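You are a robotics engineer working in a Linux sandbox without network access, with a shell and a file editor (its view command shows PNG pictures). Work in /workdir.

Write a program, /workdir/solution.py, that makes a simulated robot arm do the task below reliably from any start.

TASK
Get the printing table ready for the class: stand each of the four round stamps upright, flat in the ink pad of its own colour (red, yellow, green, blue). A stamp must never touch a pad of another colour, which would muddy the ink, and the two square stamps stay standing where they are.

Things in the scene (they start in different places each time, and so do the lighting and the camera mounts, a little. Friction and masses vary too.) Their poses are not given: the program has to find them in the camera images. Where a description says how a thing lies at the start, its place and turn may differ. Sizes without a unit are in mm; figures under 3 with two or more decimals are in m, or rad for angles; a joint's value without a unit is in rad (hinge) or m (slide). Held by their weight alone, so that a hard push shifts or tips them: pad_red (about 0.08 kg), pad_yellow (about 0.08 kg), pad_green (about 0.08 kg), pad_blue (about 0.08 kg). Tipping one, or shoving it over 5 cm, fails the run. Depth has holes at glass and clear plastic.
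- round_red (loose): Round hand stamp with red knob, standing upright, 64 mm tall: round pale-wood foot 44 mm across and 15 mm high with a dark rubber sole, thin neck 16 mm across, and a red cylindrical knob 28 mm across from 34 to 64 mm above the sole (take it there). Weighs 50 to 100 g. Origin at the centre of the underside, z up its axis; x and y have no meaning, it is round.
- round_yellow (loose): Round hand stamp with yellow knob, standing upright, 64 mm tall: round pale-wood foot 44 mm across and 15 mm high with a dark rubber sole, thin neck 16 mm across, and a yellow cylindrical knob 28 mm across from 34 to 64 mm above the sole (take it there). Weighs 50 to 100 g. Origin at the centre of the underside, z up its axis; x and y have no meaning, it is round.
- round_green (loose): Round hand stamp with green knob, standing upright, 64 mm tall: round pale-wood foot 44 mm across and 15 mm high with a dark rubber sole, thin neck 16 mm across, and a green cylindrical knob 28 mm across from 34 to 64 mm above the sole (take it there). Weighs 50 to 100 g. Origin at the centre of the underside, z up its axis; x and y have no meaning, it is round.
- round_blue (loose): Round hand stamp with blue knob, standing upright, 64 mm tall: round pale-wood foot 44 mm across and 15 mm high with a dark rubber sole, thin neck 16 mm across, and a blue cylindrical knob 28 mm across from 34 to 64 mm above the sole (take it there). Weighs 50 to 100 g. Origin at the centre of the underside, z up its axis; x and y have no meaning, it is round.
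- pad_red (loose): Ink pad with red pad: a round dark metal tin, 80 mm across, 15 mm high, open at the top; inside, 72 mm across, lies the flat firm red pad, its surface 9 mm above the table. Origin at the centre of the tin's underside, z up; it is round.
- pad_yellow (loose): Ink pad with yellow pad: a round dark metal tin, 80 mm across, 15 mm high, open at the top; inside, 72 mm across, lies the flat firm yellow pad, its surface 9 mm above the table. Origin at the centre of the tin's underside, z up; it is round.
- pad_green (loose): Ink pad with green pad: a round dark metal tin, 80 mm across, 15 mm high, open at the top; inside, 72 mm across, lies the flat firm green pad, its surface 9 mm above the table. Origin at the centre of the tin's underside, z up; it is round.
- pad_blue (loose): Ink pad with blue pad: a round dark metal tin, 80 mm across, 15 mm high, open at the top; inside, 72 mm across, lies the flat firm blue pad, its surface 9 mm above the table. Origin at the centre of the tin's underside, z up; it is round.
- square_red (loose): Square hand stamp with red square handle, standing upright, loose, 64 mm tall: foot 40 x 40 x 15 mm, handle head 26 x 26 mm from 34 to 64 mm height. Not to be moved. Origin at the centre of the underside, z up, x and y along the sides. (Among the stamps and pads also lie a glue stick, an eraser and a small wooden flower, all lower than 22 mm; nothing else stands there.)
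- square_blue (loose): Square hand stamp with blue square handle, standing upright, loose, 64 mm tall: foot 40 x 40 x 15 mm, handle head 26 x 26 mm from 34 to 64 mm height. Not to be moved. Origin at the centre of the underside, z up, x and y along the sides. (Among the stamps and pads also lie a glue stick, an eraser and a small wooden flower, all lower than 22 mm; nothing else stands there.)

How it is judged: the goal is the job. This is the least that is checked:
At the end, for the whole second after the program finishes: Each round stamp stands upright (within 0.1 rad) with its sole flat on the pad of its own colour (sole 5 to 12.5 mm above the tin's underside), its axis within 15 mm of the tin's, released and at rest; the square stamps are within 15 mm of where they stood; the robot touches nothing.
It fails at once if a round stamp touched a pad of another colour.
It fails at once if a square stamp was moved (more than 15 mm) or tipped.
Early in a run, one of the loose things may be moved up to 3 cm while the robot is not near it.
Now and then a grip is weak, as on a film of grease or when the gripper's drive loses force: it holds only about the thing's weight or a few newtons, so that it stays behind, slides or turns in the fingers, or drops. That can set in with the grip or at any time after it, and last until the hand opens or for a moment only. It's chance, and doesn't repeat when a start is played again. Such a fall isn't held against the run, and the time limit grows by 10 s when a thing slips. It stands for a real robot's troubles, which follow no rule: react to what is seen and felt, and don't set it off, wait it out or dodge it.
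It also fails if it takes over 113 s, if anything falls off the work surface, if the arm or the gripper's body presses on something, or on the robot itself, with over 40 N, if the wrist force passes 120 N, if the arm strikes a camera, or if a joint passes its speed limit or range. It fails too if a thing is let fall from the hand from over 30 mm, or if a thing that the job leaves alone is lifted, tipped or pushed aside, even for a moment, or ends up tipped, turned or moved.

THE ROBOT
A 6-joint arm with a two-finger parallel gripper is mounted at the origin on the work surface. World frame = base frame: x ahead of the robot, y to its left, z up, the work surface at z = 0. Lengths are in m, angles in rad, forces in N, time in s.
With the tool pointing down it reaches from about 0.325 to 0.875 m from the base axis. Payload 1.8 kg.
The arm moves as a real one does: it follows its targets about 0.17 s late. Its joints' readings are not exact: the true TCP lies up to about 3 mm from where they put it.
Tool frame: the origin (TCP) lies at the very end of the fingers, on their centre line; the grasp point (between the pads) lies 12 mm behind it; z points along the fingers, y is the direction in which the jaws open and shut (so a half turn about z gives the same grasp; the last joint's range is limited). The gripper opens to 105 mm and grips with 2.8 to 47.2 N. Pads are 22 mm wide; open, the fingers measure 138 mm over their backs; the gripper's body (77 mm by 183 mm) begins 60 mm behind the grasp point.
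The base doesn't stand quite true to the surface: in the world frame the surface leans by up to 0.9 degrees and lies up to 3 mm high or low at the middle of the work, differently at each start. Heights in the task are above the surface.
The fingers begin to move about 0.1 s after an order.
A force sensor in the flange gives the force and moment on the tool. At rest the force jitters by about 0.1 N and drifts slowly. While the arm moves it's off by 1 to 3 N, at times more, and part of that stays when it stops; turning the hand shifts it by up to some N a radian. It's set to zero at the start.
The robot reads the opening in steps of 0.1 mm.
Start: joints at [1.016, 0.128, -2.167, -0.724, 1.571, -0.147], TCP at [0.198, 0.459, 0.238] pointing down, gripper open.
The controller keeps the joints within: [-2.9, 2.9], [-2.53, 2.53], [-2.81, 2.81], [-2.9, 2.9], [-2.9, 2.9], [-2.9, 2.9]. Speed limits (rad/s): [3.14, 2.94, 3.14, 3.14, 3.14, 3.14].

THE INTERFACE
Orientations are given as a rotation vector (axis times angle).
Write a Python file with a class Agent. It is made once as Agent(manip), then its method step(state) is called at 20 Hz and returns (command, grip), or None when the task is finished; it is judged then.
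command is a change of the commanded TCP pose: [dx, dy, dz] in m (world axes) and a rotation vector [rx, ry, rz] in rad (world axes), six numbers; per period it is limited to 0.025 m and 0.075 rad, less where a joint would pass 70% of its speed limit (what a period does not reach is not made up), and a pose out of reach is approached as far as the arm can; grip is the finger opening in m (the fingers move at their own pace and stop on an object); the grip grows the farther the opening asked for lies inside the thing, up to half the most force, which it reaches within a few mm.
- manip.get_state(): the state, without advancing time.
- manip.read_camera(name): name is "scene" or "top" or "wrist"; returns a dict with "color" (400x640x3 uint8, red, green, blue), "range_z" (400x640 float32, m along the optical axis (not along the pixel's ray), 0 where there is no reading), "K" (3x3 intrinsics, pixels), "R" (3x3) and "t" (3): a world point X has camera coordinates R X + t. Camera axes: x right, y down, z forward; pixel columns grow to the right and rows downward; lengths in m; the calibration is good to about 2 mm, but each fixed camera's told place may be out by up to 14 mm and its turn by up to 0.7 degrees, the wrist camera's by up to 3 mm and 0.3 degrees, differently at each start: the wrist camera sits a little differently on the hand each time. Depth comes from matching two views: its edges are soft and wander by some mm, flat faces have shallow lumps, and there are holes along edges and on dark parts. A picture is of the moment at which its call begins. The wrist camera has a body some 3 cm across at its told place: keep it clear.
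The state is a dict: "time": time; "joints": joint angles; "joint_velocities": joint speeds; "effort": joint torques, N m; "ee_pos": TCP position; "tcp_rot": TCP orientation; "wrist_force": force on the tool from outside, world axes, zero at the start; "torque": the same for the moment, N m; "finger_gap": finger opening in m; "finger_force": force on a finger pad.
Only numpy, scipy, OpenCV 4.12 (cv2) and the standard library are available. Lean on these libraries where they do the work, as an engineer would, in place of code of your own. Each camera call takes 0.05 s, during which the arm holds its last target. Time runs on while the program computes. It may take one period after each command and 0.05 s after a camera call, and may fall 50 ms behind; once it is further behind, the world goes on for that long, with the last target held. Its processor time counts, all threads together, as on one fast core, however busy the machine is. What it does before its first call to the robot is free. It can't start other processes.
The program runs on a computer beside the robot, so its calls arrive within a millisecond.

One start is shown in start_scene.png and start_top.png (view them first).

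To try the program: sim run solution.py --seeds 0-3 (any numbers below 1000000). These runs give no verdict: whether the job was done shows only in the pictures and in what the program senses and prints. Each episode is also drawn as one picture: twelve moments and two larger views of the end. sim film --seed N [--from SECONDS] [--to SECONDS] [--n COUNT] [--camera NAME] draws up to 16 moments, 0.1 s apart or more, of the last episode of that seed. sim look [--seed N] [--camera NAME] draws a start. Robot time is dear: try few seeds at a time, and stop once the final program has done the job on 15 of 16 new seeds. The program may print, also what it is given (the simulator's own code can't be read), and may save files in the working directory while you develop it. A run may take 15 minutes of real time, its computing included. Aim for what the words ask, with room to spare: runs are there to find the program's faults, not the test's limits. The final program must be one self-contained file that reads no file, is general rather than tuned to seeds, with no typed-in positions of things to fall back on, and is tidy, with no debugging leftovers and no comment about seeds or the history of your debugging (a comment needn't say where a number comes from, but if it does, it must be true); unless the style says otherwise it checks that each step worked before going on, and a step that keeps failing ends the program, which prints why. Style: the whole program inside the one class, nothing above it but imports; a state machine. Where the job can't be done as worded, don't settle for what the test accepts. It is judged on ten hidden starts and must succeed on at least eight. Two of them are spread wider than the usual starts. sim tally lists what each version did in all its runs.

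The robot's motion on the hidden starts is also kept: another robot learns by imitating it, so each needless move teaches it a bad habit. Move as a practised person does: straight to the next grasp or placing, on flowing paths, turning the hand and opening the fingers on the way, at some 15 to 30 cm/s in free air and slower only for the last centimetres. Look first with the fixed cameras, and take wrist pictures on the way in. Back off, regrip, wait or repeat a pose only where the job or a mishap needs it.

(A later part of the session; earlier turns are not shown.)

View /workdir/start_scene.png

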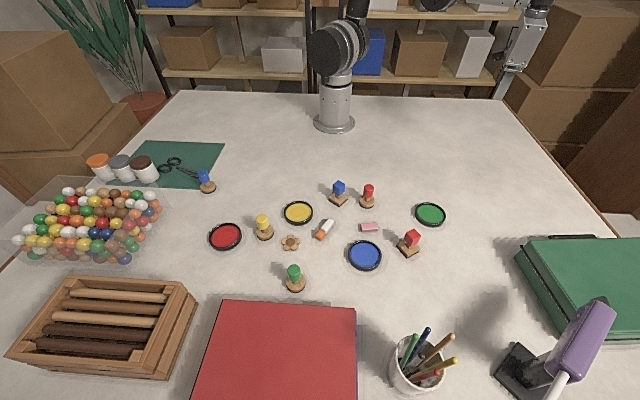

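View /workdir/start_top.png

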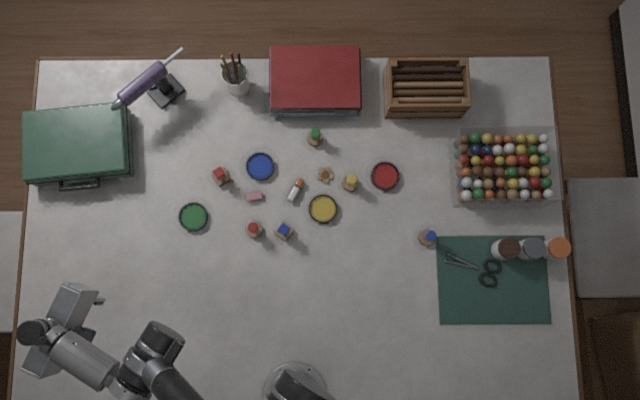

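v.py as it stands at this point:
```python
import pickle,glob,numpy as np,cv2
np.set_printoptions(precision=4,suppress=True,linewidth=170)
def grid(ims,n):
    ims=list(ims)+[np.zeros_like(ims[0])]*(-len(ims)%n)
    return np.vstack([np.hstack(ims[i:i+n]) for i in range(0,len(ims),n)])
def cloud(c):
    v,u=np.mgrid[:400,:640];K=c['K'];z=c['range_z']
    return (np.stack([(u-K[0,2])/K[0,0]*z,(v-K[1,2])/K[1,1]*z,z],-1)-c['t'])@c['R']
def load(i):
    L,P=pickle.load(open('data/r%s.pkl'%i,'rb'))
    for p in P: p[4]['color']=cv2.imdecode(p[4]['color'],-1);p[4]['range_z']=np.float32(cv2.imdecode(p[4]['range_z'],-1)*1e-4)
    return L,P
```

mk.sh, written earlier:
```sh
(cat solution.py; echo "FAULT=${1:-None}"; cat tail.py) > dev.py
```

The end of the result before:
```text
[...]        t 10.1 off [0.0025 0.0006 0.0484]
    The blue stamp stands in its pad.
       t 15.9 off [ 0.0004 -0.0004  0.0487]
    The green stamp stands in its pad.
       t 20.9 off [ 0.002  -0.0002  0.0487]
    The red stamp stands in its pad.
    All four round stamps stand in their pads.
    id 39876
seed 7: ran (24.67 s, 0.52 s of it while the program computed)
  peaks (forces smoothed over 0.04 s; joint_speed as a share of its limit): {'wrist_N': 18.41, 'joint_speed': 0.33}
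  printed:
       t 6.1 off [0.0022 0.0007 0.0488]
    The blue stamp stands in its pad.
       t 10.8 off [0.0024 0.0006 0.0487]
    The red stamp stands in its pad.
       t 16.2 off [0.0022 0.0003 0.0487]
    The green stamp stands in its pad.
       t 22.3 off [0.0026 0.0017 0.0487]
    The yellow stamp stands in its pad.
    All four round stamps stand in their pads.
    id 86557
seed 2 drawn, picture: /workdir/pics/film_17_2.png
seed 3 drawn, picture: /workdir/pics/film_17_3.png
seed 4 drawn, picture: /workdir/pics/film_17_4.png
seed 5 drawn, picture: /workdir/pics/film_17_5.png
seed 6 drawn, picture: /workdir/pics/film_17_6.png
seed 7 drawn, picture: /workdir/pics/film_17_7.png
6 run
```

```bash
cd /workdir; cat data/r86557.txt; cat > t3.py <<'E'
from v import *
import sys
L,P=load(sys.argv[1]);a,b=map(float,sys.argv[2:4])
for s,p,n in L:
    if a<s['time']<b: print('%.2f'%s['time'],n,p,s['ee_pos'],s['wrist_force'].round(1),round(s['finger_gap'],4),round(s['finger_force'],1))
E
python3 t3.py 86557 7.2 11.6; grep -c False data/r*.txt
```

```bash
cd /workdir; sh mk.sh "(2,0.35,0.075)"; sim run dev.py --seeds 8-11
```

```text
0.17 -> reach blue [0.198  0.4585 0.2376] gap 0.1053 fz 0.0 (None, None, array([ 0.,  0., -1.])) 
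2.62   locate True [ 0.5596 -0.0536  0.0496] d [-0.0001  0.0011  0.0006] [0. 0. 1.] 
2.92   locate True [ 0.5589 -0.054   0.0496] d [-0.0007 -0.0005 -0.    ] [0. 0. 1.] 
3.42 -> grip blue [ 0.5568 -0.053   0.0386] gap 0.0540 fz -0.4  
3.77 -> carry blue [ 0.5597 -0.0536  0.0371] gap 0.0275 fz 3.0  
4.52   hold [-0.0002 -0.0005 -0.0123 -0.0102 -0.0002 -0.9999] [-0.0007 -0.     -0.0124] pad [0.6829 0.0807 0.009 ]
4.92   hold [-0.0003  0.001  -0.0123 -0.0064 -0.0036 -1.    ] [-0.0007 -0.     -0.0124] pad [0.6842 0.083  0.0118]
5.22 -> seat blue [0.6834 0.0777 0.0574] gap 0.0275 fz -0.4  
5.67 -> release blue [0.6855 0.0839 0.0484] gap 0.0275 fz 5.2  dz -0.0001
6.07   locate True [0.6864 0.0837 0.0606] d [0.0022 0.0007 0.0028] [0. 0. 1.] ('off', array([0.0022, 0.0007, 0.0488]))
6.07 -> reach red [0.6865 0.0841 0.0477] gap 0.0478 fz 1.6 (None, None, array([ 0.,  0., -1.])) 
6.77   locate True [0.5433 0.068  0.0512] d [ 0.0009 -0.0004 -0.0002] [0. 0. 1.] 
7.07   locate True [0.5431 0.0677 0.0513] d [-0.0002 -0.0003  0.0001] [0. 0. 1.] 
7.77 -> grip red [0.5448 0.071  0.0397] gap 0.0540 fz -0.3  
8.12 -> carry red [0.5439 0.0685 0.038 ] gap 0.0275 fz 1.2  
9.32   hold [-0.0002  0.0002 -0.0128 -0.0098  0.0034 -0.9999] [-0.001  -0.     -0.0133] pad [ 0.6443 -0.2044  0.0083]
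9.72   hold [-0.0002  0.0001 -0.0131 -0.0055  0.0015 -1.    ] [-0.001  -0.     -0.0133] pad [ 0.6449 -0.2058  0.0082]
10.02 -> seat red [ 0.6417 -0.2022  0.0503] gap 0.0275 fz -0.3  
10.42 -> release red [ 0.6459 -0.2043  0.044 ] gap 0.0275 fz 4.4  dz 0.0001
10.82   locate True [ 0.6473 -0.2052  0.0569] d [0.0024 0.0006 0.0022] [0. 0. 1.] ('off', array([0.0024, 0.0006, 0.0487]))
10.82 -> reach green [ 0.6469 -0.2049  0.0434] gap 0.0478 fz 0.8 (None, None, array([-0., -0., -1.])) 
11.77   locate True [ 0.4516 -0.1518  0.0481] d [ 0.0004  0.     -0.0001] [0. 0. 1.] 
12.07   locate True [ 0.4523 -0.152   0.0479] d [ 0.0007 -0.0002 -0.0001] [0. 0. 1.] 
12.67 -> grip green [ 0.4551 -0.152   0.0365] gap 0.0540 fz 0.3  
13.02 -> carry green [ 0.4535 -0.1519  0.0352] gap 0.0275 fz 4.4  
14.62   hold [-0.0002  0.0007 -0.0125 -0.015   0.0089 -0.9998] [-0.0005 -0.     -0.0128] pad [0.4498 0.1925 0.0122]
15.02   hold [-0.0001 -0.0001 -0.0126 -0.0065  0.0039 -1.    ] [-0.0005 -0.     -0.0128] pad [0.4496 0.194  0.0122]
15.32 -> seat green [0.4521 0.1895 0.0582] gap 0.0275 fz -0.5  
15.77 -> release green [0.451  0.1947 0.0483] gap 0.0275 fz 8.3  dz -0.0002
16.17   locate True [0.4517 0.1951 0.0609] d [0.0021 0.0011 0.0027] [0. 0. 1.] ('off', array([0.0022, 0.0003, 0.0487]))
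16.17 -> reach yellow [0.4516 0.1952 0.0477] gap 0.0478 fz 0.0 (None, None, array([ 0.,  0., -1.])) 
17.42   locate True [ 0.4269 -0.084   0.0488] d [ 0.0009 -0.0006 -0.0001] [0. 0. 1.] 
17.72   locate True [ 0.4268 -0.0842  0.0488] d [-0.0003  0.0002 -0.0001] [0. 0. 1.] 
18.37 -> grip yellow [ 0.426  -0.0797  0.0345] gap 0.0540 fz 0.2  
18.72 -> carry yellow [ 0.4268 -0.0835  0.0354] gap 0.0275 fz 4.2  
20.72   hold [-0.0003  0.0001 -0.0132 -0.0083  0.0078 -0.9999] [-0.0006  0.     -0.0134] pad [0.4668 0.3604 0.014 ]
21.12   hold [-0.0002 -0.0002 -0.0132 -0.0108  0.0059 -0.9999] [-0.0006  0.     -0.0134] pad [0.4669 0.3613 0.0141]
21.42 -> seat yellow [0.4671 0.3591 0.0549] gap 0.0275 fz 0.0  
21.87 -> release yellow [0.4683 0.3628 0.0496] gap 0.0275 fz 7.0  dz -0.0001
22.27   locate True [0.4695 0.3631 0.0628] d [0.0026 0.0017 0.0027] [0. 0. 1.] ('off', array([0.0026, 0.0017, 0.0487]))
22.27 -> withdraw yellow [0.4691 0.3634 0.049 ] gap 0.0478 fz 0.1  
22.92 -> end yellow [0.4664 0.3618 0.1085] gap 0.0540 fz 1.2  
7.22 reach [0.5431 0.0677 0.0544] [0.5566 0.0759 0.1038] [-0.2  0.2  1.7] 0.054 0.0
7.27 reach [0.5431 0.0677 0.048 ] [0.554  0.0754 0.0971] [ 0.1 -0.1  2. ] 0.054 0.0
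7.32 reach [0.5431 0.0677 0.0439] [0.5518 0.0751 0.0872] [0.1 0.7 1.3] 0.054 0.0
7.37 reach [0.5431 0.0677 0.0399] [0.5497 0.0748 0.0759] [-0.4  0.8  0.2] 0.054 0.0
7.42 reach [0.5431 0.0677 0.0363] [0.5478 0.0747 0.0652] [-0.5 -0.2 -0.7] 0.054 0.0
7.47 reach [0.5431 0.0677 0.0363] [0.5464 0.0746 0.0565] [ 0.1 -0.6 -0.6] 0.054 0.0
7.52 reach [0.5431 0.0677 0.0363] [0.5458 0.0745 0.0501] [-0.8 -0.2 -0.3] 0.054 0.0
7.57 reach [0.5431 0.0677 0.0363] [0.5456 0.0743 0.0456] [ 0.3 -0.   0.7] 0.054 0.0
7.62 reach [0.5431 0.0677 0.0363] [0.5452 0.0737 0.0424] [0.4 0.6 0.3] 0.054 0.0
7.67 reach [0.5431 0.0677 0.0363] [0.5448 0.0728 0.0406] [0.3 0.8 0.2] 0.054 0.0
7.72 reach [0.5431 0.0677 0.0363] [0.5447 0.0718 0.0398] [-0.1  0.4  0.3] 0.054 0.0
7.77 grip [0.5431 0.0677 0.0363] [0.5448 0.071  0.0397] [0.  0.3 0.3] 0.054 0.0
7.87 grip [0.5431 0.0677 0.0363] [0.5448 0.0697 0.0396] [0.3 0.5 0.5] 0.054 0.0
7.92 grip [0.5431 0.0677 0.0363] [0.5446 0.0692 0.0394] [-0.2  0.4  0.3] 0.054 0.0
7.97 grip [0.5431 0.0677 0.0363] [0.5444 0.0689 0.039 ] [-0.2  0.4  0.7] 0.0499 0.0
8.02 grip [0.5431 0.0677 0.0363] [0.5442 0.0687 0.0386] [0.  0.3 0.5] 0.0422 0.0
8.07 grip [0.5431 0.0677 0.0363] [0.544  0.0686 0.0382] [ 0.4 -0.  -0. ] 0.0333 0.0
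8.12 carry [0.5431 0.0677 0.0385] [0.5439 0.0685 0.038 ] [-0.3  0.1  1.8] 0.0275 23.6
8.17 carry [0.5431 0.0677 0.043 ] [0.544  0.0685 0.038 ] [-1.   0.3  3. ] 0.0275 23.6
8.22 carry [0.5431 0.0677 0.0498] [0.544  0.0685 0.038 ] [-0.9  0.3  2.9] 0.0275 23.6
8.27 carry [0.5431 0.0677 0.0588] [0.544  0.0685 0.038 ] [-0.8  0.3  2.6] 0.0275 23.6
8.32 carry [0.5438 0.0658 0.0692] [0.5433 0.0684 0.0382] [-0.4 -0.1 -0.6] 0.0275 23.6
8.37 carry [0.5454 0.0616 0.0773] [0.5415 0.0683 0.0396] [ 1.1 -0.3 -3.3] 0.0275 23.6
8.42 carry [0.5478 0.055  0.0837] [0.5407 0.0682 0.0446] [-0.8  1.  -2.4] 0.0275 23.6
8.47 carry [0.5512 0.0457 0.0884] [0.5412 0.0673 0.0526] [ 0.3  1.1 -1.1] 0.0275 23.6
8.52 carry [0.5554 0.0343 0.0911] [0.5419 0.0653 0.0615] [-0.2  1.2  0.1] 0.0275 23.6
8.57 carry [0.5597 0.0226 0.092 ] [0.5422 0.0614 0.0696] [-1.   1.3 -0.6] 0.0275 23.6
8.62 carry [0.5641 0.0108 0.092 ] [0.5438 0.0555 0.0765] [-1.3  1.7  0.2] 0.0275 23.6
8.67 carry [ 0.5684 -0.0009  0.092 ] [0.5472 0.0474 0.0822] [-0.1  1.   0.5] 0.0275 23.6
8.72 carry [ 0.5727 -0.0126  0.092 ] [0.5513 0.0378 0.0861] [ 0.3  0.3 -1. ] 0.0275 23.6
8.77 carry [ 0.577  -0.0244  0.092 ] [0.5553 0.0271 0.088 ] [ 0.1 -1.1  0.1] 0.0275 23.6
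8.82 carry [ 0.5813 -0.0361  0.092 ] [0.5594 0.0158 0.0896] [-0.6  0.5 -0.5] 0.0275 23.6
8.87 carry [ 0.5857 -0.0478  0.092 ] [0.5641 0.0043 0.0916] [ 0.4  0.4 -0.7] 0.0275 23.6
8.92 carry [ 0.59   -0.0596  0.092 ] [ 0.5688 -0.0074  0.093 ] [ 0.  -0.3 -0.5] 0.0275 23.6
8.97 carry [ 0.5943 -0.0713  0.092 ] [ 0.5732 -0.0191  0.0935] [ 0.2  1.4 -0.4] 0.0275 23.6
9.02 carry [ 0.5986 -0.083   0.092 ] [ 0.5775 -0.0308  0.0935] [ 0.1  1.1 -0.3] 0.0275 23.6
9.07 carry [ 0.6029 -0.0947  0.092 ] [ 0.5816 -0.0425  0.0932] [-0.9  0.4 -1. ] 0.0275 23.6
9.12 carry [ 0.6073 -0.1065  0.092 ] [ 0.5859 -0.0541  0.093 ] [ 0.3 -0.2 -1.6] 0.0275 23.6
9.17 carry [ 0.6116 -0.1182  0.092 ] [ 0.5902 -0.0659  0.0929] [ 1.4  0.1 -2. ] 0.0275 23.6
9.22 carry [ 0.6159 -0.1299  0.092 ] [ 0.5945 -0.0776  0.0928] [ 0.5 -0.3 -2.2] 0.0275 23.6
9.27 carry [ 0.6242 -0.1503  0.0918] [ 0.5988 -0.0893  0.0928] [ 0.5  0.2 -2.3] 0.0275 23.6
9.37 carry [ 0.6292 -0.1625  0.0915] [ 0.6071 -0.1119  0.0927] [ 0.  -1.  -0.5] 0.0275 23.6
9.42 carry [ 0.6336 -0.1738  0.0904] [ 0.6104 -0.1213  0.0924] [-1.2  1.1 -1.2] 0.0275 23.6
9.47 carry [ 0.6378 -0.1849  0.0876] [ 0.6148 -0.132   0.0926] [-1.1  0.4 -1.6] 0.0275 23.6
9.52 carry [ 0.641  -0.1935  0.0831] [ 0.62   -0.144   0.0929] [-0.8 -0.3 -0.3] 0.0275 23.6
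9.57 carry [ 0.6432 -0.1993  0.0771] [ 0.6251 -0.1561  0.0926] [-0.2  1.2 -0.1] 0.0275 23.6
9.62 carry [ 0.6445 -0.2026  0.0694] [ 0.6298 -0.1679  0.0914] [-0.1  0.9  0.4] 0.0275 23.6
9.67 carry [ 0.6451 -0.2042  0.0559] [ 0.6338 -0.1784  0.0889] [ 0.1 -0.2  0.1] 0.0275 23.6
9.77 carry [ 0.6452 -0.2045  0.0531] [ 0.6386 -0.1934  0.0791] [ 0.6 -0.9 -0.8] 0.0275 23.6
9.82 carry [ 0.6453 -0.2047  0.0506] [ 0.6392 -0.1972  0.0726] [ 0.7 -1.1  0.5] 0.0275 23.6
9.87 carry [ 0.6453 -0.2047  0.0481] [ 0.6394 -0.1993  0.0655] [ 0.2  0.9 -0.7] 0.0275 23.6
9.92 carry [ 0.6453 -0.2048  0.0456] [ 0.6401 -0.2007  0.0591] [ 0.6 -0.5 -0.4] 0.0275 23.6
9.97 carry [ 0.6453 -0.2048  0.0439] [ 0.6409 -0.2016  0.054 ] [ 0.4 -0.5 -0.4] 0.0275 23.6
10.02 seat [ 0.6453 -0.2048  0.0437] [ 0.6417 -0.2022  0.0503] [ 0.3  0.8 -0.7] 0.0275 23.6
10.07 seat [ 0.6453 -0.2048  0.0433] [ 0.6427 -0.2026  0.0478] [ 0.2 -0.3 -0.8] 0.0275 23.6
10.12 seat [ 0.6453 -0.2048  0.0429] [ 0.6435 -0.203   0.0462] [-0.3  0.3 -1. ] 0.0275 23.6
10.17 seat [ 0.6453 -0.2048  0.0424] [ 0.6441 -0.2033  0.0452] [-0.2 -0.  -1. ] 0.0275 23.6
10.22 seat [ 0.6453 -0.2048  0.0419] [ 0.6446 -0.2035  0.0447] [-0.8  0.4 -1.3] 0.0275 23.6
10.27 seat [ 0.6453 -0.2048  0.0414] [ 0.645  -0.2038  0.0446] [-0.2  0.4 -0.8] 0.0275 23.6
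10.32 seat [ 0.6453 -0.2048  0.0409] [ 0.6454 -0.204   0.0445] [-0.4  0.1 -0.8] 0.0275 23.6
10.37 seat [ 0.6453 -0.2048  0.0404] [ 0.6456 -0.2041  0.0442] [-0.4 -0.1 -0.5] 0.0275 23.6
10.42 release [ 0.6453 -0.2048  0.0409] [ 0.6459 -0.2043  0.044 ] [-1.5  0.7  4.1] 0.0275 23.6
10.57 release [ 0.6453 -0.2048  0.0412] [ 0.6471 -0.2049  0.044 ] [-2.2  1.4  9.1] 0.0275 23.6
10.62 release [ 0.6453 -0.2048  0.0413] [ 0.6472 -0.205   0.044 ] [-2.   1.5  9.3] 0.0275 23.7
10.67 release [ 0.6453 -0.2048  0.0414] [ 0.6469 -0.2049  0.0436] [-0.4  0.7 -0.3] 0.0316 0.0
10.72 release [ 0.6453 -0.2048  0.0414] [ 0.6469 -0.2049  0.0435] [-0.9  0.3 -0.4] 0.0393 0.0
10.77 reach [ 0.6453 -0.2048  0.0436] [ 0.6469 -0.2049  0.0434] [-0.2 -0.3  0.5] 0.0478 0.0
10.87 reach [ 0.6453 -0.2048  0.0481] [ 0.6469 -0.2049  0.0434] [-0.5 -0.2  0.1] 0.0532 0.0
10.92 reach [ 0.6453 -0.2048  0.0549] [ 0.6469 -0.2049  0.0434] [-0.1  0.2  0.2] 0.0537 0.0
10.97 reach [ 0.6453 -0.2048  0.0639] [ 0.6469 -0.2049  0.0434] [0.3 0.  0.7] 0.0539 0.0
11.02 reach [ 0.6453 -0.2048  0.0751] [ 0.6457 -0.2044  0.0426] [ 0.7  1.1 -1.2] 0.0539 0.0
11.07 reach [ 0.6447 -0.2047  0.087 ] [ 0.6446 -0.2039  0.044 ] [ 0.1  0.6 -1.6] 0.054 0.0
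11.12 reach [ 0.6417 -0.2038  0.0961] [ 0.6442 -0.2038  0.0492] [-0.1  0.8 -2.6] 0.054 0.0
11.17 reach [ 0.6364 -0.2024  0.1034] [ 0.6444 -0.2039  0.0581] [-0.7  0.  -1.4] 0.054 0.0
11.22 reach [ 0.6284 -0.2002  0.1091] [ 0.645  -0.2042  0.0693] [-2.  -0.5 -0.7] 0.054 0.0
11.27 reach [ 0.6174 -0.1972  0.1129] [ 0.6457 -0.2048  0.0819] [-0.2 -0.5  1.7] 0.054 0.0
11.32 reach [ 0.6055 -0.1939  0.1147] [ 0.6441 -0.2045  0.093 ] [ 1.4 -1.1  0.8] 0.054 0.0
11.37 reach [ 0.5934 -0.1906  0.115 ] [ 0.6394 -0.2033  0.1015] [ 0.6  0.2 -0.2] 0.054 0.0
11.42 reach [ 0.5814 -0.1873  0.115 ] [ 0.6316 -0.2011  0.1074] [ 0.8 -0.7  1. ] 0.054 0.0
11.47 reach [ 0.5693 -0.184   0.115 ] [ 0.6209 -0.1979  0.1103] [ 0.8  0.  -0.1] 0.054 0.0
11.52 reach [ 0.5573 -0.1807  0.115 ] [ 0.61   -0.1948  0.1127] [ 0.1 -0.3 -0.2] 0.054 0.0
11.57 reach [ 0.5452 -0.1773  0.115 ] [ 0.5989 -0.1917  0.1143] [ 0.  -1.  -0.6] 0.054 0.0
data/r33102.txt:1
data/r39078.txt:0
data/r39876.txt:0
data/r66137.txt:0
data/r74260.txt:1
data/r86557.txt:0
```

```text
seed 8: ran (59.81 s, 0.91 s of it while the program computed)
  peaks (forces smoothed over 0.04 s; joint_speed as a share of its limit): {'wrist_N': 16.64, 'joint_speed': 0.61}
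  printed:
    t 4.3 carry [0.5739 0.1158 0.093 ]
    The yellow stamp INJECTED.
       t 10.9 off [-0.1076  0.1183  0.0069]
    t 10.9 release [0.3869 0.3492 0.0085]
    The yellow stamp does not stand in its pad yet.
       t 19.1 off [0.0024 0.0014 0.0473]
    The yellow stamp stands in its pad.
    t 22.8 carry [0.5646 0.1722 0.1212]
    The blue stamp INJECTED.
    t 27.3 carry [0.4882 0.1248 0.0261]
    The blue stamp slipped out of the fingers.
       t 34.2 off [-0.1762  0.5671  0.0049]
    t 34.2 release [0.3654 0.3722 0.0088]
    The blue stamp does not stand in its pad yet.
       t 43.6 off [ 0.    -0.     0.047]
    t 43.6 release [ 0.5362 -0.1893  0.0543]
    The blue stamp is not where it was set down.
    The blue stamp stands in its pad.
       t 52.0 off [0.0006 0.0025 0.0487]
    The red stamp stands in its pad.
       t 57.0 off [0.0006 0.0016 0.0481]
    The green stamp stands in its pad.
    All four round stamps stand in their pads.
    id 33927
seed 9: ran (14.6 s, 0.4 s of it while the program computed)
  peaks (forces smoothed over 0.04 s; joint_speed as a share of its limit): {'wrist_N': 6.01, 'joint_speed': 0.37}
  printed:
    t 4.4 carry [0.5121 0.0133 0.0924]
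    The red stamp INJECTED.
    t 8.8 carry [ 0.5265 -0.04    0.1209]
    The yellow stamp INJECTED.
    Stopping: the yellow stamp cannot be found
    id 41810
seed 10: ran (24.17 s, 0.62 s of it while the program computed)
  peaks (forces smoothed over 0.04 s; joint_speed as a share of its limit): {'wrist_N': 15.3, 'joint_speed': 0.3}
  printed:
    t 3.5 carry [0.5296 0.1831 0.0954]
    The red stamp INJECTED.
       t 8.2 off [0.0015 0.0008 0.0493]
    The red stamp stands in its pad.
    t 10.9 carry [ 0.552  -0.0492  0.0891]
    The green stamp INJECTED.
       t 17.9 off [ 0.0016 -0.0008  0.0499]
    The yellow stamp stands in its pad.
       t 22.4 off [0.0006 0.001  0.049 ]
    The blue stamp stands in its pad.
    Stopping: there is no room to grasp the green stamp
    id 07546
seed 11: ran (49.54 s, 0.84 s of it while the program computed)
  peaks (forces smoothed over 0.04 s; joint_speed as a share of its limit): {'wrist_N': 15.8, 'joint_speed': 0.41}
  printed:
    t 3.2 carry [0.4672 0.211  0.0685]
    The green stamp slipped out of the fingers.
       t 9.0 off [0.0026 0.0004 0.0483]
    The green stamp stands in its pad.
    t 12.0 carry [ 0.5222 -0.0057  0.0891]
    The yellow stamp INJECTED.
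    t 15.1 carry [0.5103 0.0065 0.0804]
    The yellow stamp slipped out of the fingers.
       t 19.3 off [0.0026 0.0007 0.0483]
    The yellow stamp stands in its pad.
    t 22.3 carry [ 0.5887 -0.0337  0.093 ]
    The red stamp INJECTED.
       t 30.2 off [-0.1375  0.0272  0.005 ]
    t 30.2 release [ 0.3081 -0.3163  0.0054]
    The red stamp does not stand in its pad yet.
       t 40.2 off [ 0.0008 -0.0009  0.044 ]
    The red stamp stands in its pad.
       t 46.8 off [0.0021 0.0038 0.0484]
    The blue stamp stands in its pad.
    All four round stamps stand in their pads.
    id 59921
seed 8 drawn, picture: /workdir/pics/film_21_8.png
seed 9 drawn, picture: /workdir/pics/film_21_9.png
seed 10 drawn, picture: /workdir/pics/film_21_10.png
seed 11 drawn, picture: /workdir/pics/film_21_11.png
4 run
```

```bash
cd /workdir; cat data/r41810.txt | tail -12; sed -n '/^10.[89]/,/^13/p' data/r07546.txt; tail -3 data/r07546.txt; echo; head -82 data/r33927.txt; echo; head -80 data/r59921.txt | cut -c1-170
cat > t4.py <<'E'
from v import *
import sys
ims=[]
for arg in sys.argv[1:]:
    i,a,b=arg.split(',');L,P=load(i)
    for n,state,col,st,c in P:
        if float(a)<st['time']<float(b): ims.append(cv2.putText(cv2.resize(c['color'][...,::-1],(480,300)),'%s %.2f %s %s'%(i,st['time'],state,col),(5,20),0,.6,(0,255,255),2))
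cv2.imwrite('a.png',grid(ims[:24],4))
E
python3 t4.py 41810,8.8,12 07546,10.9,12.4 33927,24,29 33927,41,44.6
```

View /workdir/a.png

```text
5.69 -> reach yellow [ 0.4806 -0.0323  0.1118] gap 0.0540 fz -0.1 (None, None, array([-0.,  0., -1.])) 
6.34   locate True [ 0.5629 -0.2016  0.0468] d [ 0.0039  0.0027 -0.0022] [0. 0. 1.] 
6.64   locate True [ 0.5595 -0.1987  0.0474] d [-0.0033  0.003   0.0006] [0. 0. 1.] 
7.19 -> grip yellow [ 0.5572 -0.198   0.0352] gap 0.0540 fz -0.4  
7.54 -> carry yellow [ 0.5599 -0.1993  0.0347] gap 0.0276 fz 3.0  
8.79 -> search yellow [ 0.5265 -0.04    0.1209] gap 0.0393 fz 0.8  
9.09   locate False [ 0.5265 -0.04    0.049 ] d [0. 0. 0.] [0. 0. 1.] 
10.84   locate False [ 0.5265 -0.04    0.049 ] d [0. 0. 0.] [0. 0. 1.] 
11.44   locate False [ 0.5265 -0.04    0.049 ] d [0. 0. 0.] [0. 0. 1.] 
12.39   locate False [ 0.5265 -0.04    0.049 ] d [0. 0. 0.] [0. 0. 1.] 
12.99   locate False [ 0.5265 -0.04    0.049 ] d [0. 0. 0.] [0. 0. 1.] 
12.99 -> end yellow [ 0.4471 -0.0078  0.2361] gap 0.0540 fz 1.0  
10.90 -> search green [ 0.552  -0.0492  0.0891] gap 0.0393 fz -0.2  
11.40   locate True [ 0.4593 -0.0435  0.0141] d [-0.0927  0.0057 -0.0349] [-0.9617  0.235  -0.1414] 
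11.80   locate True [ 0.4582 -0.0431  0.0141] d [-0.0011  0.0004 -0.    ] [-0.9626  0.2324 -0.1392] 
12.20   locate True [ 0.4576 -0.0429  0.0139] d [-0.0006  0.0002 -0.0002] [-0.9628  0.2295 -0.1425] 
12.20 -> choose yellow [ 0.5179 -0.0911  0.1114] gap 0.0540 fz 0.2  
12.25 -> reach yellow [ 0.5179 -0.0911  0.1114] gap 0.0540 fz 0.4 (None, None, array([-0., -0., -1.])) 
13.40   locate True [ 0.4475 -0.3966  0.0447] d [-0.0011 -0.0027 -0.0043] [0. 0. 1.] 
21.95 -> release blue [ 0.6339 -0.0876  0.0411] gap 0.0275 fz 4.8  dz 0.0000
22.35   locate True [ 0.6346 -0.0882  0.0539] d [0.0006 0.001  0.0005] [0. 0. 1.] ('off', array([0.0006, 0.001 , 0.049 ]))
22.35 -> end green [ 0.6348 -0.0881  0.0412] gap 0.0478 fz 0.9  

0.16 -> reach yellow [0.198  0.4585 0.2376] gap 0.1053 fz 0.0 (None, None, array([-0., -0., -1.])) 
2.36   locate True [0.599  0.0743 0.0478] d [-0.0011  0.0005 -0.    ] [0. 0. 1.] 
2.66   locate True [0.5986 0.0751 0.0474] d [-0.0004  0.0008 -0.0004] [0. 0. 1.] 
3.21 -> grip yellow [0.5978 0.0758 0.0366] gap 0.0540 fz 0.8  
3.56 -> carry yellow [0.5994 0.0757 0.0348] gap 0.0276 fz 3.0  
4.26 -> search yellow [0.5739 0.1158 0.093 ] gap 0.0393 fz -0.2  
4.76   locate True [0.5311 0.1863 0.0146] d [-0.0428  0.0705 -0.0344] [-0.5231  0.8372 -0.1594] 
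5.16   locate True [0.531  0.1866 0.0147] d [-0.0001  0.0003  0.0001] [-0.5241  0.8374 -0.1553] 
5.51   locate True [0.5308 0.1861 0.0149] d [-0.0002 -0.0005  0.0002] [-0.5304  0.8348 -0.1477] 
5.51 -> reach yellow [0.5395 0.1664 0.1117] gap 0.0540 fz 1.2 (array([0.3863, 0.3481]), array([-0.6667,  2.1333]), array([ 0.,  0., -1.])) 
6.26   locate True [0.5307 0.1866 0.0148] d [-0.0001  0.0005 -0.0001] [-0.5414  0.8275 -0.1488] 
6.51   locate True [0.5317 0.1867 0.0147] d [ 0.001   0.0001 -0.0001] [-0.5232  0.839  -0.1495] 
7.31 -> grip yellow [0.5272 0.1863 0.0083] gap 0.0540 fz -0.8  
7.66 -> carry yellow [0.5319 0.1873 0.0087] gap 0.0276 fz 1.7  
9.01   hold [-0.0002  0.     -0.0056  0.9872  0.0171  0.1585] [-0.0004 -0.     -0.0061] pad [0.4947 0.2307 0.0082]
9.41   hold [-0.0003  0.0004 -0.0058  0.9883  0.0173  0.1512] [-0.0004 -0.     -0.0061] pad [0.4947 0.2307 0.0082]
10.01 -> seat yellow [0.3871 0.3493 0.02  ] gap 0.0275 fz -1.5  
10.46 -> release yellow [0.3863 0.3488 0.0092] gap 0.0275 fz 5.7  dz -0.0005
10.86   locate True [0.3871 0.349  0.0151] d [0.0007 0.001  0.0023] [-0.5262  0.8366 -0.1522] ('off', array([-0.1076,  0.1183,  0.0069]))
10.86 -> search yellow [0.3869 0.3492 0.0085] gap 0.0478 fz 0.3  
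12.26   locate True [0.3872 0.3491 0.0154] d [0.0001 0.0001 0.0003] [-0.5249  0.8376 -0.1515] 
12.66   locate True [0.3871 0.349  0.0154] d [-0.     -0.0001 -0.    ] [-0.5157  0.8433 -0.151 ] 
13.06   locate True [0.387  0.3492 0.0154] d [-0.0001  0.0002  0.    ] [-0.511   0.8456 -0.1548] 
13.06 -> reach yellow [0.3868 0.3489 0.1117] gap 0.0540 fz 0.2 (None, None, array([ 0.3525, -0.5834, -0.7317])) 
13.71   locate True [0.3869 0.3489 0.0156] d [-0.0001 -0.0004  0.0002] [-0.5294  0.834  -0.1554] 
14.01   locate True [0.3867 0.3491 0.0156] d [-0.0002  0.0002 -0.    ] [-0.5241  0.8367 -0.1589] 
14.71 -> grip yellow [0.3852 0.3434 0.0137] gap 0.0540 fz -0.3  
15.06 -> carry yellow [0.3886 0.3472 0.0142] gap 0.0273 fz 0.8  
16.96   hold [ 0.0014 -0.0004 -0.0023  0.8387 -0.0048 -0.5446] [ 0.001  -0.     -0.0027] pad [0.4948 0.2306 0.0087]
17.31   hold [ 0.0011  0.0004 -0.0025  0.843   0.0044 -0.5378] [ 0.001  -0.     -0.0027] pad [0.4948 0.2306 0.0087]
17.51   hold [ 0.0013  0.0002 -0.0025  0.8297 -0.0035 -0.5581] [ 0.001  -0.     -0.0027] pad [0.4948 0.2306 0.0087]
17.61   hold [ 0.0012  0.0007 -0.0026  0.8299 -0.0084 -0.5578] [ 0.001  -0.     -0.0027] pad [0.4948 0.2306 0.0087]
17.71   hold [ 0.0013  0.0004 -0.0025  0.8302 -0.0024 -0.5574] [ 0.001  -0.     -0.0027] pad [0.4948 0.2306 0.0087]
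18.21 -> seat yellow [0.4964 0.2329 0.0642] gap 0.0273 fz -1.5  
18.71 -> release yellow [0.4957 0.2331 0.0535] gap 0.0273 fz 6.2  dz -0.0006
19.11   locate True [0.4973 0.2321 0.056 ] d [0.0024 0.0014 0.0032] [0. 0. 1.] ('off', array([0.0024, 0.0014, 0.0473]))
19.11 -> reach blue [0.4959 0.2331 0.0524] gap 0.0476 fz -0.5 (None, None, array([ 0., -0., -1.])) 
20.26   locate True [0.5683 0.3144 0.0469] d [-0.0033 -0.0057 -0.0002] [0. 0. 1.] 
20.56   locate True [0.5721 0.3195 0.0473] d [ 0.0009  0.0022 -0.0001] [0. 0. 1.] 
21.26 -> grip blue [0.5717 0.3157 0.0335] gap 0.0540 fz 1.0  
21.61 -> carry blue [0.5726 0.3199 0.0341] gap 0.0275 fz 2.6  
22.81 -> search blue [0.5646 0.1722 0.1212] gap 0.0393 fz 0.8  
23.11   locate True [0.4854 0.1286 0.0147] d [-0.0792 -0.0436 -0.0343] [-0.9708 -0.1853 -0.1523] 
23.46   locate True [0.4861 0.1234 0.0145] d [ 0.0007 -0.0052 -0.0002] [-0.9794 -0.1331 -0.1519] 
23.86   locate True [0.4869 0.1237 0.0146] d [0.0008 0.0003 0.0001] [-0.9792 -0.1295 -0.1562] 
24.21   locate True [0.487  0.1231 0.0149] d [ 0.0001 -0.0007  0.0004] [-0.9796 -0.1399 -0.1446] 
24.21 -> reach blue [0.5597 0.1115 0.1209] gap 0.0540 fz 0.4 (array([0.3623, 0.373 ]), array([-0.6,  2.2]), array([ 0.2926,  0.0418, -0.9553])) 
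25.46   locate True [0.4852 0.1238 0.0147] d [-0.0018  0.0007 -0.0003] [-0.981  -0.1197 -0.1528] 
25.76   locate True [0.4849 0.1238 0.0145] d [-0.0003  0.0001 -0.0002] [-0.9809 -0.1282 -0.1464] 
26.61 -> grip blue [0.4875 0.1217 0.0112] gap 0.0540 fz -1.2  
26.96 -> carry blue [0.4876 0.1246 0.0092] gap 0.0276 fz 0.9  
27.31 -> search blue [0.4882 0.1248 0.0261] gap 0.0223 fz -1.9  
27.86   locate True [0.4807 0.1236 0.0144] d [-0.0076 -0.0012 -0.0346] [-0.9799 -0.1368 -0.1451] 
28.21   locate True [0.4805 0.1236 0.0144] d [-0.0002  0.0001  0.    ] [-0.9805 -0.1337 -0.1439] 
28.61   locate True [0.481  0.1239 0.0145] d [0.0005 0.0002 0.0001] [-0.9805 -0.1303 -0.1469] 
28.61 -> reach blue [0.4875 0.1246 0.1109] gap 0.0540 fz 0.0 (array([0.3623, 0.373 ]), array([-0.6,  2.2]), array([ 0.2929,  0.0389, -0.9553])) 
28.76   locate True [0.4813 0.1238 0.0145] d [ 0.0003 -0.     -0.    ] [-0.9817 -0.1209 -0.1471] 
29.26   locate True [0.4809 0.1245 0.0145] d [-0.0004  0.0007  0.    ] [-0.9835 -0.1077 -0.1452] 
30.01 -> grip blue [0.4785 0.125  0.0083] gap 0.0540 fz -0.3  
30.36 -> carry blue [0.4834 0.1255 0.0095] gap 0.0276 fz 0.3  
32.21   hold [-0.0002  0.     -0.0051 -0.9872 -0.0134 -0.1588] [-0.0009  0.     -0.0056] pad [ 0.5407 -0.1938  0.0097]
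32.61   hold [-0.0002  0.0003 -0.0051 -0.9874 -0.0242 -0.1563] [-0.0009  0.     -0.0056] pad [ 0.5407 -0.1938  0.0097]
33.26 -> seat blue [0.3633 0.3697 0.0172] gap 0.0276 fz -0.6  
33.76 -> release blue [0.365  0.3713 0.0094] gap 0.0276 fz 8.2  dz -0.0009
34.16   locate True [0.3645 0.3733 0.0146] d [0.0022 0.0003 0.0027] [-0.5953  0.7891 -0.1513] ('off', array([-0.1762,  0.5671,  0.0049]))
34.16 -> search blue [0.3654 0.3722 0.0088] gap 0.0478 fz 0.2  
35.56   locate True [0.3638 0.3738 0.0146] d [-0.0006  0.0005 -0.    ] [-0.5846  0.7957 -0.1582] 
35.96   locate True [0.3638 0.374  0.0147] d [-0.      0.0002  0.0001] [-0.5867  0.7952 -0.153 ] 
36.36   locate True [0.3636 0.3739 0.0145] d [-0.0001 -0.0001 -0.0002] [-0.5844  0.7963 -0.1564] 
36.36 -> reach blue [0.3642 0.3715 0.1117] gap 0.0540 fz 0.7 (None, None, array([ 0.4033, -0.5495, -0.7317])) 
36.76   locate True [0.3639 0.3733 0.0146] d [ 0.0003 -0.0007  0.0001] [-0.5912  0.7923 -0.1506] 
37.16   locate True [0.3645 0.3728 0.0146] d [ 0.0006 -0.0004 -0.    ] [-0.5902  0.7935 -0.1484] 
37.91 -> grip blue [0.3652 0.366  0.0114] gap 0.0540 fz -2.7  
38.26 -> carry blue [0.367  0.3703 0.013 ] gap 0.0274 fz -1.5  
41.66   hold [-0.0011 -0.     -0.0026 -0.8226 -0.0017 -0.5686] [-0.0015  0.     -0.0035] pad [ 0.5407 -0.1938  0.0097]
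42.06   hold [-0.0009  0.0001 -0.0023 -0.8272  0.0002 -0.5618] [-0.0015  0.     -0.0035] pad [ 0.5407 -0.1938  0.0097]
42.31   hold [-0.0011  0.0004 -0.0025 -0.8252  0.0196 -0.5645] [-0.0015  0.     -0.0035] pad [ 0.5395 -0.193   0.0095]
42.86 -> seat blue [ 0.5367 -0.1895  0.0634] gap 0.0274 fz -0.0  
43.21 -> release blue [ 0.5365 -0.1895  0.0559] gap 0.0274 fz 7.5  dz 0.0006
43.61   locate False [ 0.5395 -0.193   0.0565] d [0. 0. 0.] [-0.5902  0.7935 -0.1484] ('off', array([ 0.   , -0.   ,  0.047]))
43.61 -> search blue [ 0.5362 -0.1893  0.0543] gap 0.0477 fz 1.0  
44.81   locate False [ 0.5395 -0.193   0.0565] d [0. 0. 0.] [-0.5902  0.7935 -0.1484] 

0.18 -> reach green [0.198  0.4585 0.2376] gap 0.1053 fz 0.0 (None, None, array([ 0.,  0., -1.])) 
1.58   locate True [0.4628 0.2151 0.0436] d [-0.0027  0.0018 -0.0004] [0. 0. 1.] 
1.88   locate True [0.4628 0.2156 0.0435] d [ 0.      0.0005 -0.0001] [0. 0. 1.] 
2.43 -> grip green [0.4603 0.2153 0.0311] gap 0.0540 fz 0.3  
2.78 -> carry green [0.4634 0.2161 0.0306] gap 0.0275 fz 2.7  
3.23 -> search green [0.4672 0.211  0.0685] gap 0.0225 fz -0.1  
3.68   locate True [0.4637 0.2138 0.0431] d [-0.0035  0.0029 -0.0059] [0. 0. 1.] 
4.08   locate True [0.465  0.2128 0.0434] d [ 0.0014 -0.0011  0.0002] [0. 0. 1.] 
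4.48   locate True [0.4644 0.2135 0.0435] d [-0.0007  0.0007  0.0001] [0. 0. 1.] 
4.48 -> reach green [0.4618 0.1849 0.1109] gap 0.0540 fz 0.4 (None, None, array([-0.,  0., -1.])) 
4.58   locate True [0.4647 0.2141 0.0432] d [-0.0004  0.0017 -0.0004] [0. 0. 1.] 
4.93   locate True [0.4647 0.2138 0.0433] d [-0.0008  0.0005 -0.0002] [0. 0. 1.] 
5.43 -> grip green [0.4629 0.2115 0.0311] gap 0.0540 fz -0.0  
5.78 -> carry green [0.4655 0.2144 0.0308] gap 0.0275 fz 2.2  
7.43   hold [-0.0003  0.0003 -0.0121  0.0151  0.0026 -0.9999] [-0.0008 -0.     -0.0126] pad [ 0.6992 -0.0145  0.0057]
7.83   hold [-0.0005  0.0003 -0.0121  0.0005 -0.0022 -1.    ] [-0.0008 -0.     -0.0126] pad [ 0.6999 -0.0135  0.0055]
8.13 -> seat green [ 0.6987 -0.0126  0.0502] gap 0.0275 fz -1.4  
8.58 -> release green [ 0.7011 -0.0124  0.0417] gap 0.0275 fz 4.3  dz -0.0002
8.98   locate True [ 0.7025 -0.0131  0.0538] d [0.0026 0.0004 0.0023] [0. 0. 1.] ('off', array([0.0026, 0.0004, 0.0483]))
8.98 -> reach yellow [ 0.7022 -0.0125  0.0411] gap 0.0478 fz 0.5 (None, None, array([-0., -0., -1.])) 
9.88   locate True [ 0.5077 -0.0285  0.0449] d [-0.0077  0.0233 -0.0041] [0. 0. 1.] 
10.18   locate True [ 0.5119 -0.051   0.0449] d [ 0.0042 -0.0226 -0.0001] [0. 0. 1.] 
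10.98 -> grip yellow [ 0.5127 -0.0478  0.032 ] gap 0.0540 fz -0.6  
11.33 -> carry yellow [ 0.5135 -0.0506  0.0323] gap 0.0275 fz 3.6  
11.98   hold None [-0.001  -0.     -0.0125] pad [0.5487 0.0966 0.0044]
12.03 -> search yellow [ 0.5222 -0.0057  0.0891] gap 0.0482 fz 0.9  
12.53   locate True [ 0.5063 -0.0058  0.0447] d [-0.016  -0.0001 -0.0043] [0. 0. 1.] 
12.93   locate True [ 0.5063 -0.0057  0.0447] d [-0.      0.0001  0.    ] [0. 0. 1.] 
12.93 -> reach yellow [0.5381 0.0528 0.1109] gap 0.0540 fz -0.6 (None, None, array([ 0.,  0., -1.])) 
13.08   locate True [ 0.506  -0.0055  0.0448] d [-0.0003  0.0001 -0.0002] [0. 0. 1.] 
13.43   locate True [ 0.506  -0.0065  0.0447] d [ 0.0004  0.0007 -0.0003] [0. 0. 1.] 
14.18 -> grip yellow [ 0.5083 -0.0051  0.0336] gap 0.0540 fz 0.8  
14.53 -> carry yellow [ 0.5066 -0.0059  0.031 ] gap 0.0275 fz 1.8  
15.03   hold [ 0.0018 -0.0025 -0.0089  0.1337  0.0088 -0.991 ] [-0.0007 -0.     -0.0136] pad [0.5506 0.099  0.0044]
15.08 -> search yellow [0.5103 0.0065 0.0804] gap 0.0204 fz 1.1  
15.48   locate True [ 0.5041 -0.006   0.0447] d [-0.0062 -0.0125 -0.0043] [0. 0. 1.] 
15.83   locate True [ 0.504  -0.0059  0.0447] d [-0.0001  0.0001  0.0001] [0. 0. 1.] 
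15.83 -> reach yellow [0.5278 0.043  0.1111] gap 0.0540 fz 0.3 (None, None, array([ 0., -0., -1.])) 
15.93   locate True [ 0.5043 -0.0059  0.0447] d [-0.0003  0.     -0.0002] [0. 0. 1.] 
16.33   locate True [ 0.5045 -0.0066  0.0446] d [ 0.0004  0.0005 -0.0002] [0. 0. 1.] 
16.88 -> grip yellow [ 0.5047 -0.0055  0.034 ] gap 0.0540 fz -0.1  
17.23 -> carry yellow [ 0.5054 -0.006   0.0321] gap 0.0275 fz 3.8  
17.73   hold [-0.0003  0.0002 -0.0123  0.0113  0.0089 -0.9999] [-0.0008 -0.     -0.0126] pad [0.5505 0.099  0.0044]
18.13   hold [-0.0004 -0.0004 -0.0122  0.0077  0.0013 -1.    ] [-0.0008 -0.     -0.0126] pad [0.5511 0.0994 0.0044]
18.43 -> seat yellow [0.548  0.0944 0.0484] gap 0.0275 fz -2.0  
18.88 -> release yellow [0.5524 0.1001 0.0406] gap 0.0275 fz 5.3  dz -0.0002
19.28   locate True [0.5537 0.1001 0.0528] d [0.0026 0.0007 0.0024] [0. 0. 1.] ('off', array([0.0026, 0.0007, 0.0483]))
19.28 -> reach red [0.5537 0.1005 0.0401] gap 0.0478 fz -0.8 (None, None, array([ 0.,  0., -1.])) 
19.93   locate True [0.6686 0.0926 0.0447] d [-0.0044 -0.0002 -0.0004] [0. 0. 1.] 
20.23   locate True [0.6707 0.0931 0.0449] d [-0.0018  0.0003 -0.0002] [0. 0. 1.] 
20.83 -> grip red [0.6694 0.0973 0.0321] gap 0.0540 fz 0.1  
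21.18 -> carry red [0.6713 0.094  0.0318] gap 0.0275 fz 1.4  
22.28 -> search red [ 0.5887 -0.0337  0.093 ] gap 0.0393 fz -0.3  
22.78   locate True [ 0.4972 -0.0464  0.0113] d [-0.0915 -0.0127 -0.0377] [-0.9667  0.195  -0.1658] 
23.13   locate True [ 0.4976 -0.0473  0.0114] d [ 0.0003 -0.0009  0.0001] [-0.9706  0.1784 -0.1615] 
23.48   locate True [ 0.4974 -0.047   0.0112] d [-0.0002  0.0003 -0.0001] [-0.9675  0.1918 -0.1648] 
23.48 -> reach red [ 0.5585 -0.0802  0.1117] gap 0.0540 fz 0.3 (array([ 0.3066, -0.3156]), array([-2.2,  0.6]), array([ 0.,  0., -1.])) 
24.58   locate True [ 0.4943 -0.0451  0.0115] d [-0.0031  0.0019  0.0003] [-0.9686  0.1948 -0.1542] 
24.83   locate True [ 0.4958 -0.0446  0.0118] d [0.0016 0.0005 0.0003] [-0.9718  0.1756 -0.1571] 
25.68 -> grip red [ 0.4924 -0.0469  0.0054] gap 0.0540 fz 0.4  
26.03 -> carry red [ 0.4961 -0.0443  0.0055] gap 0.0276 fz 1.1  
28.38   hold [ 0.0008  0.     -0.0058 -0.9883  0.0236  0.1507] [-0.0002  0.     -0.0063] pad [ 0.4453 -0.3431  0.0065]
28.73   hold [ 0.0006 -0.0003 -0.0057 -0.9885  0.012   0.151 ] [-0.0002  0.     -0.0063] pad [ 0.4458 -0.3427  0.0067]
29.38 -> seat red [ 0.3091 -0.3105  0.0136] gap 0.0276 fz -0.6  
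29.83 -> release red [ 0.3076 -0.3153  0.0059] gap 0.0276 fz 5.0  dz -0.0004
30.23   locate True [ 0.3082 -0.3155  0.0117] d [0.0017 0.0001 0.0021] [-0.5878 -0.7931 -0.1597] ('off', array([-0.1375,  0.0272,  0.005 ]))
30.23 -> search red [ 0.3081 -0.3163  0.0054] gap 0.0478 fz 0.6  
31.63   locate True [ 0.3078 -0.3164  0.0121] d [-0.0004 -0.0009  0.0004] [-0.5967 -0.7879 -0.152 ] 
31.98   locate True [ 0.3081 -0.3163  0.0122] d [0.0003 0.0001 0.0001] [-0.5929 -0.7911 -0.1507] 
32.38   locate True [ 0.3079 -0.3163  0.0122] d [-0.0002  0.0001  0.0001] [-0.5903 -0.7929 -0.1514] 
32.38 -> reach red [ 0.3068 -0.3155  0.1113] gap 0.0540 fz 0.6 (None, None, array([ 0.407 ,  0.5468, -0.7317])) 
34.78   locate True [ 0.3099 -0.3105  0.0145] d [0.002  0.0058 0.0023] [-0.5897 -0.792  -0.1578] 
35.08   locate True [ 0.3108 -0.3106  0.0148] d [ 0.0009 -0.0002  0.0003] [-0.5901 -0.7921 -0.1559] 
35.88 -> grip red [ 0.3135 -0.3066  0.0144] gap 0.0540 fz -0.0  
36.23 -> carry red [ 0.3133 -0.3083  0.0132] gap 0.0273 fz 1.4  
38.08   hold [ 0.002  -0.0006 -0.0027  0.8386  0.0192 -0.5444] [ 0.0014  0.     -0.0034] pad [ 0.446  -0.3396  0.0082]
38.43   hold [ 0.002   0.0001 -0.0026  0.8363  0.013  -0.5481] [ 0.0014  0.     -0.0034] pad [ 0.446  -0.3396  0.0082]
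38.68   hold [ 0.0018 -0.0004 -0.0028  0.8348  0.0066 -0.5505] [ 0.0014  0.     -0.0034] pad [ 0.446  -0.3396  0.0082]
38.78   hold [ 0.002   0.0002 -0.0026  0.8415  0.0068 -0.5403] [ 0.0014  0.     -0.0034] pad [ 0.446  -0.3396  0.0082]
39.33 -> seat red [ 0.4433 -0.3405  0.0556] gap 0.0273 fz 1.0
```

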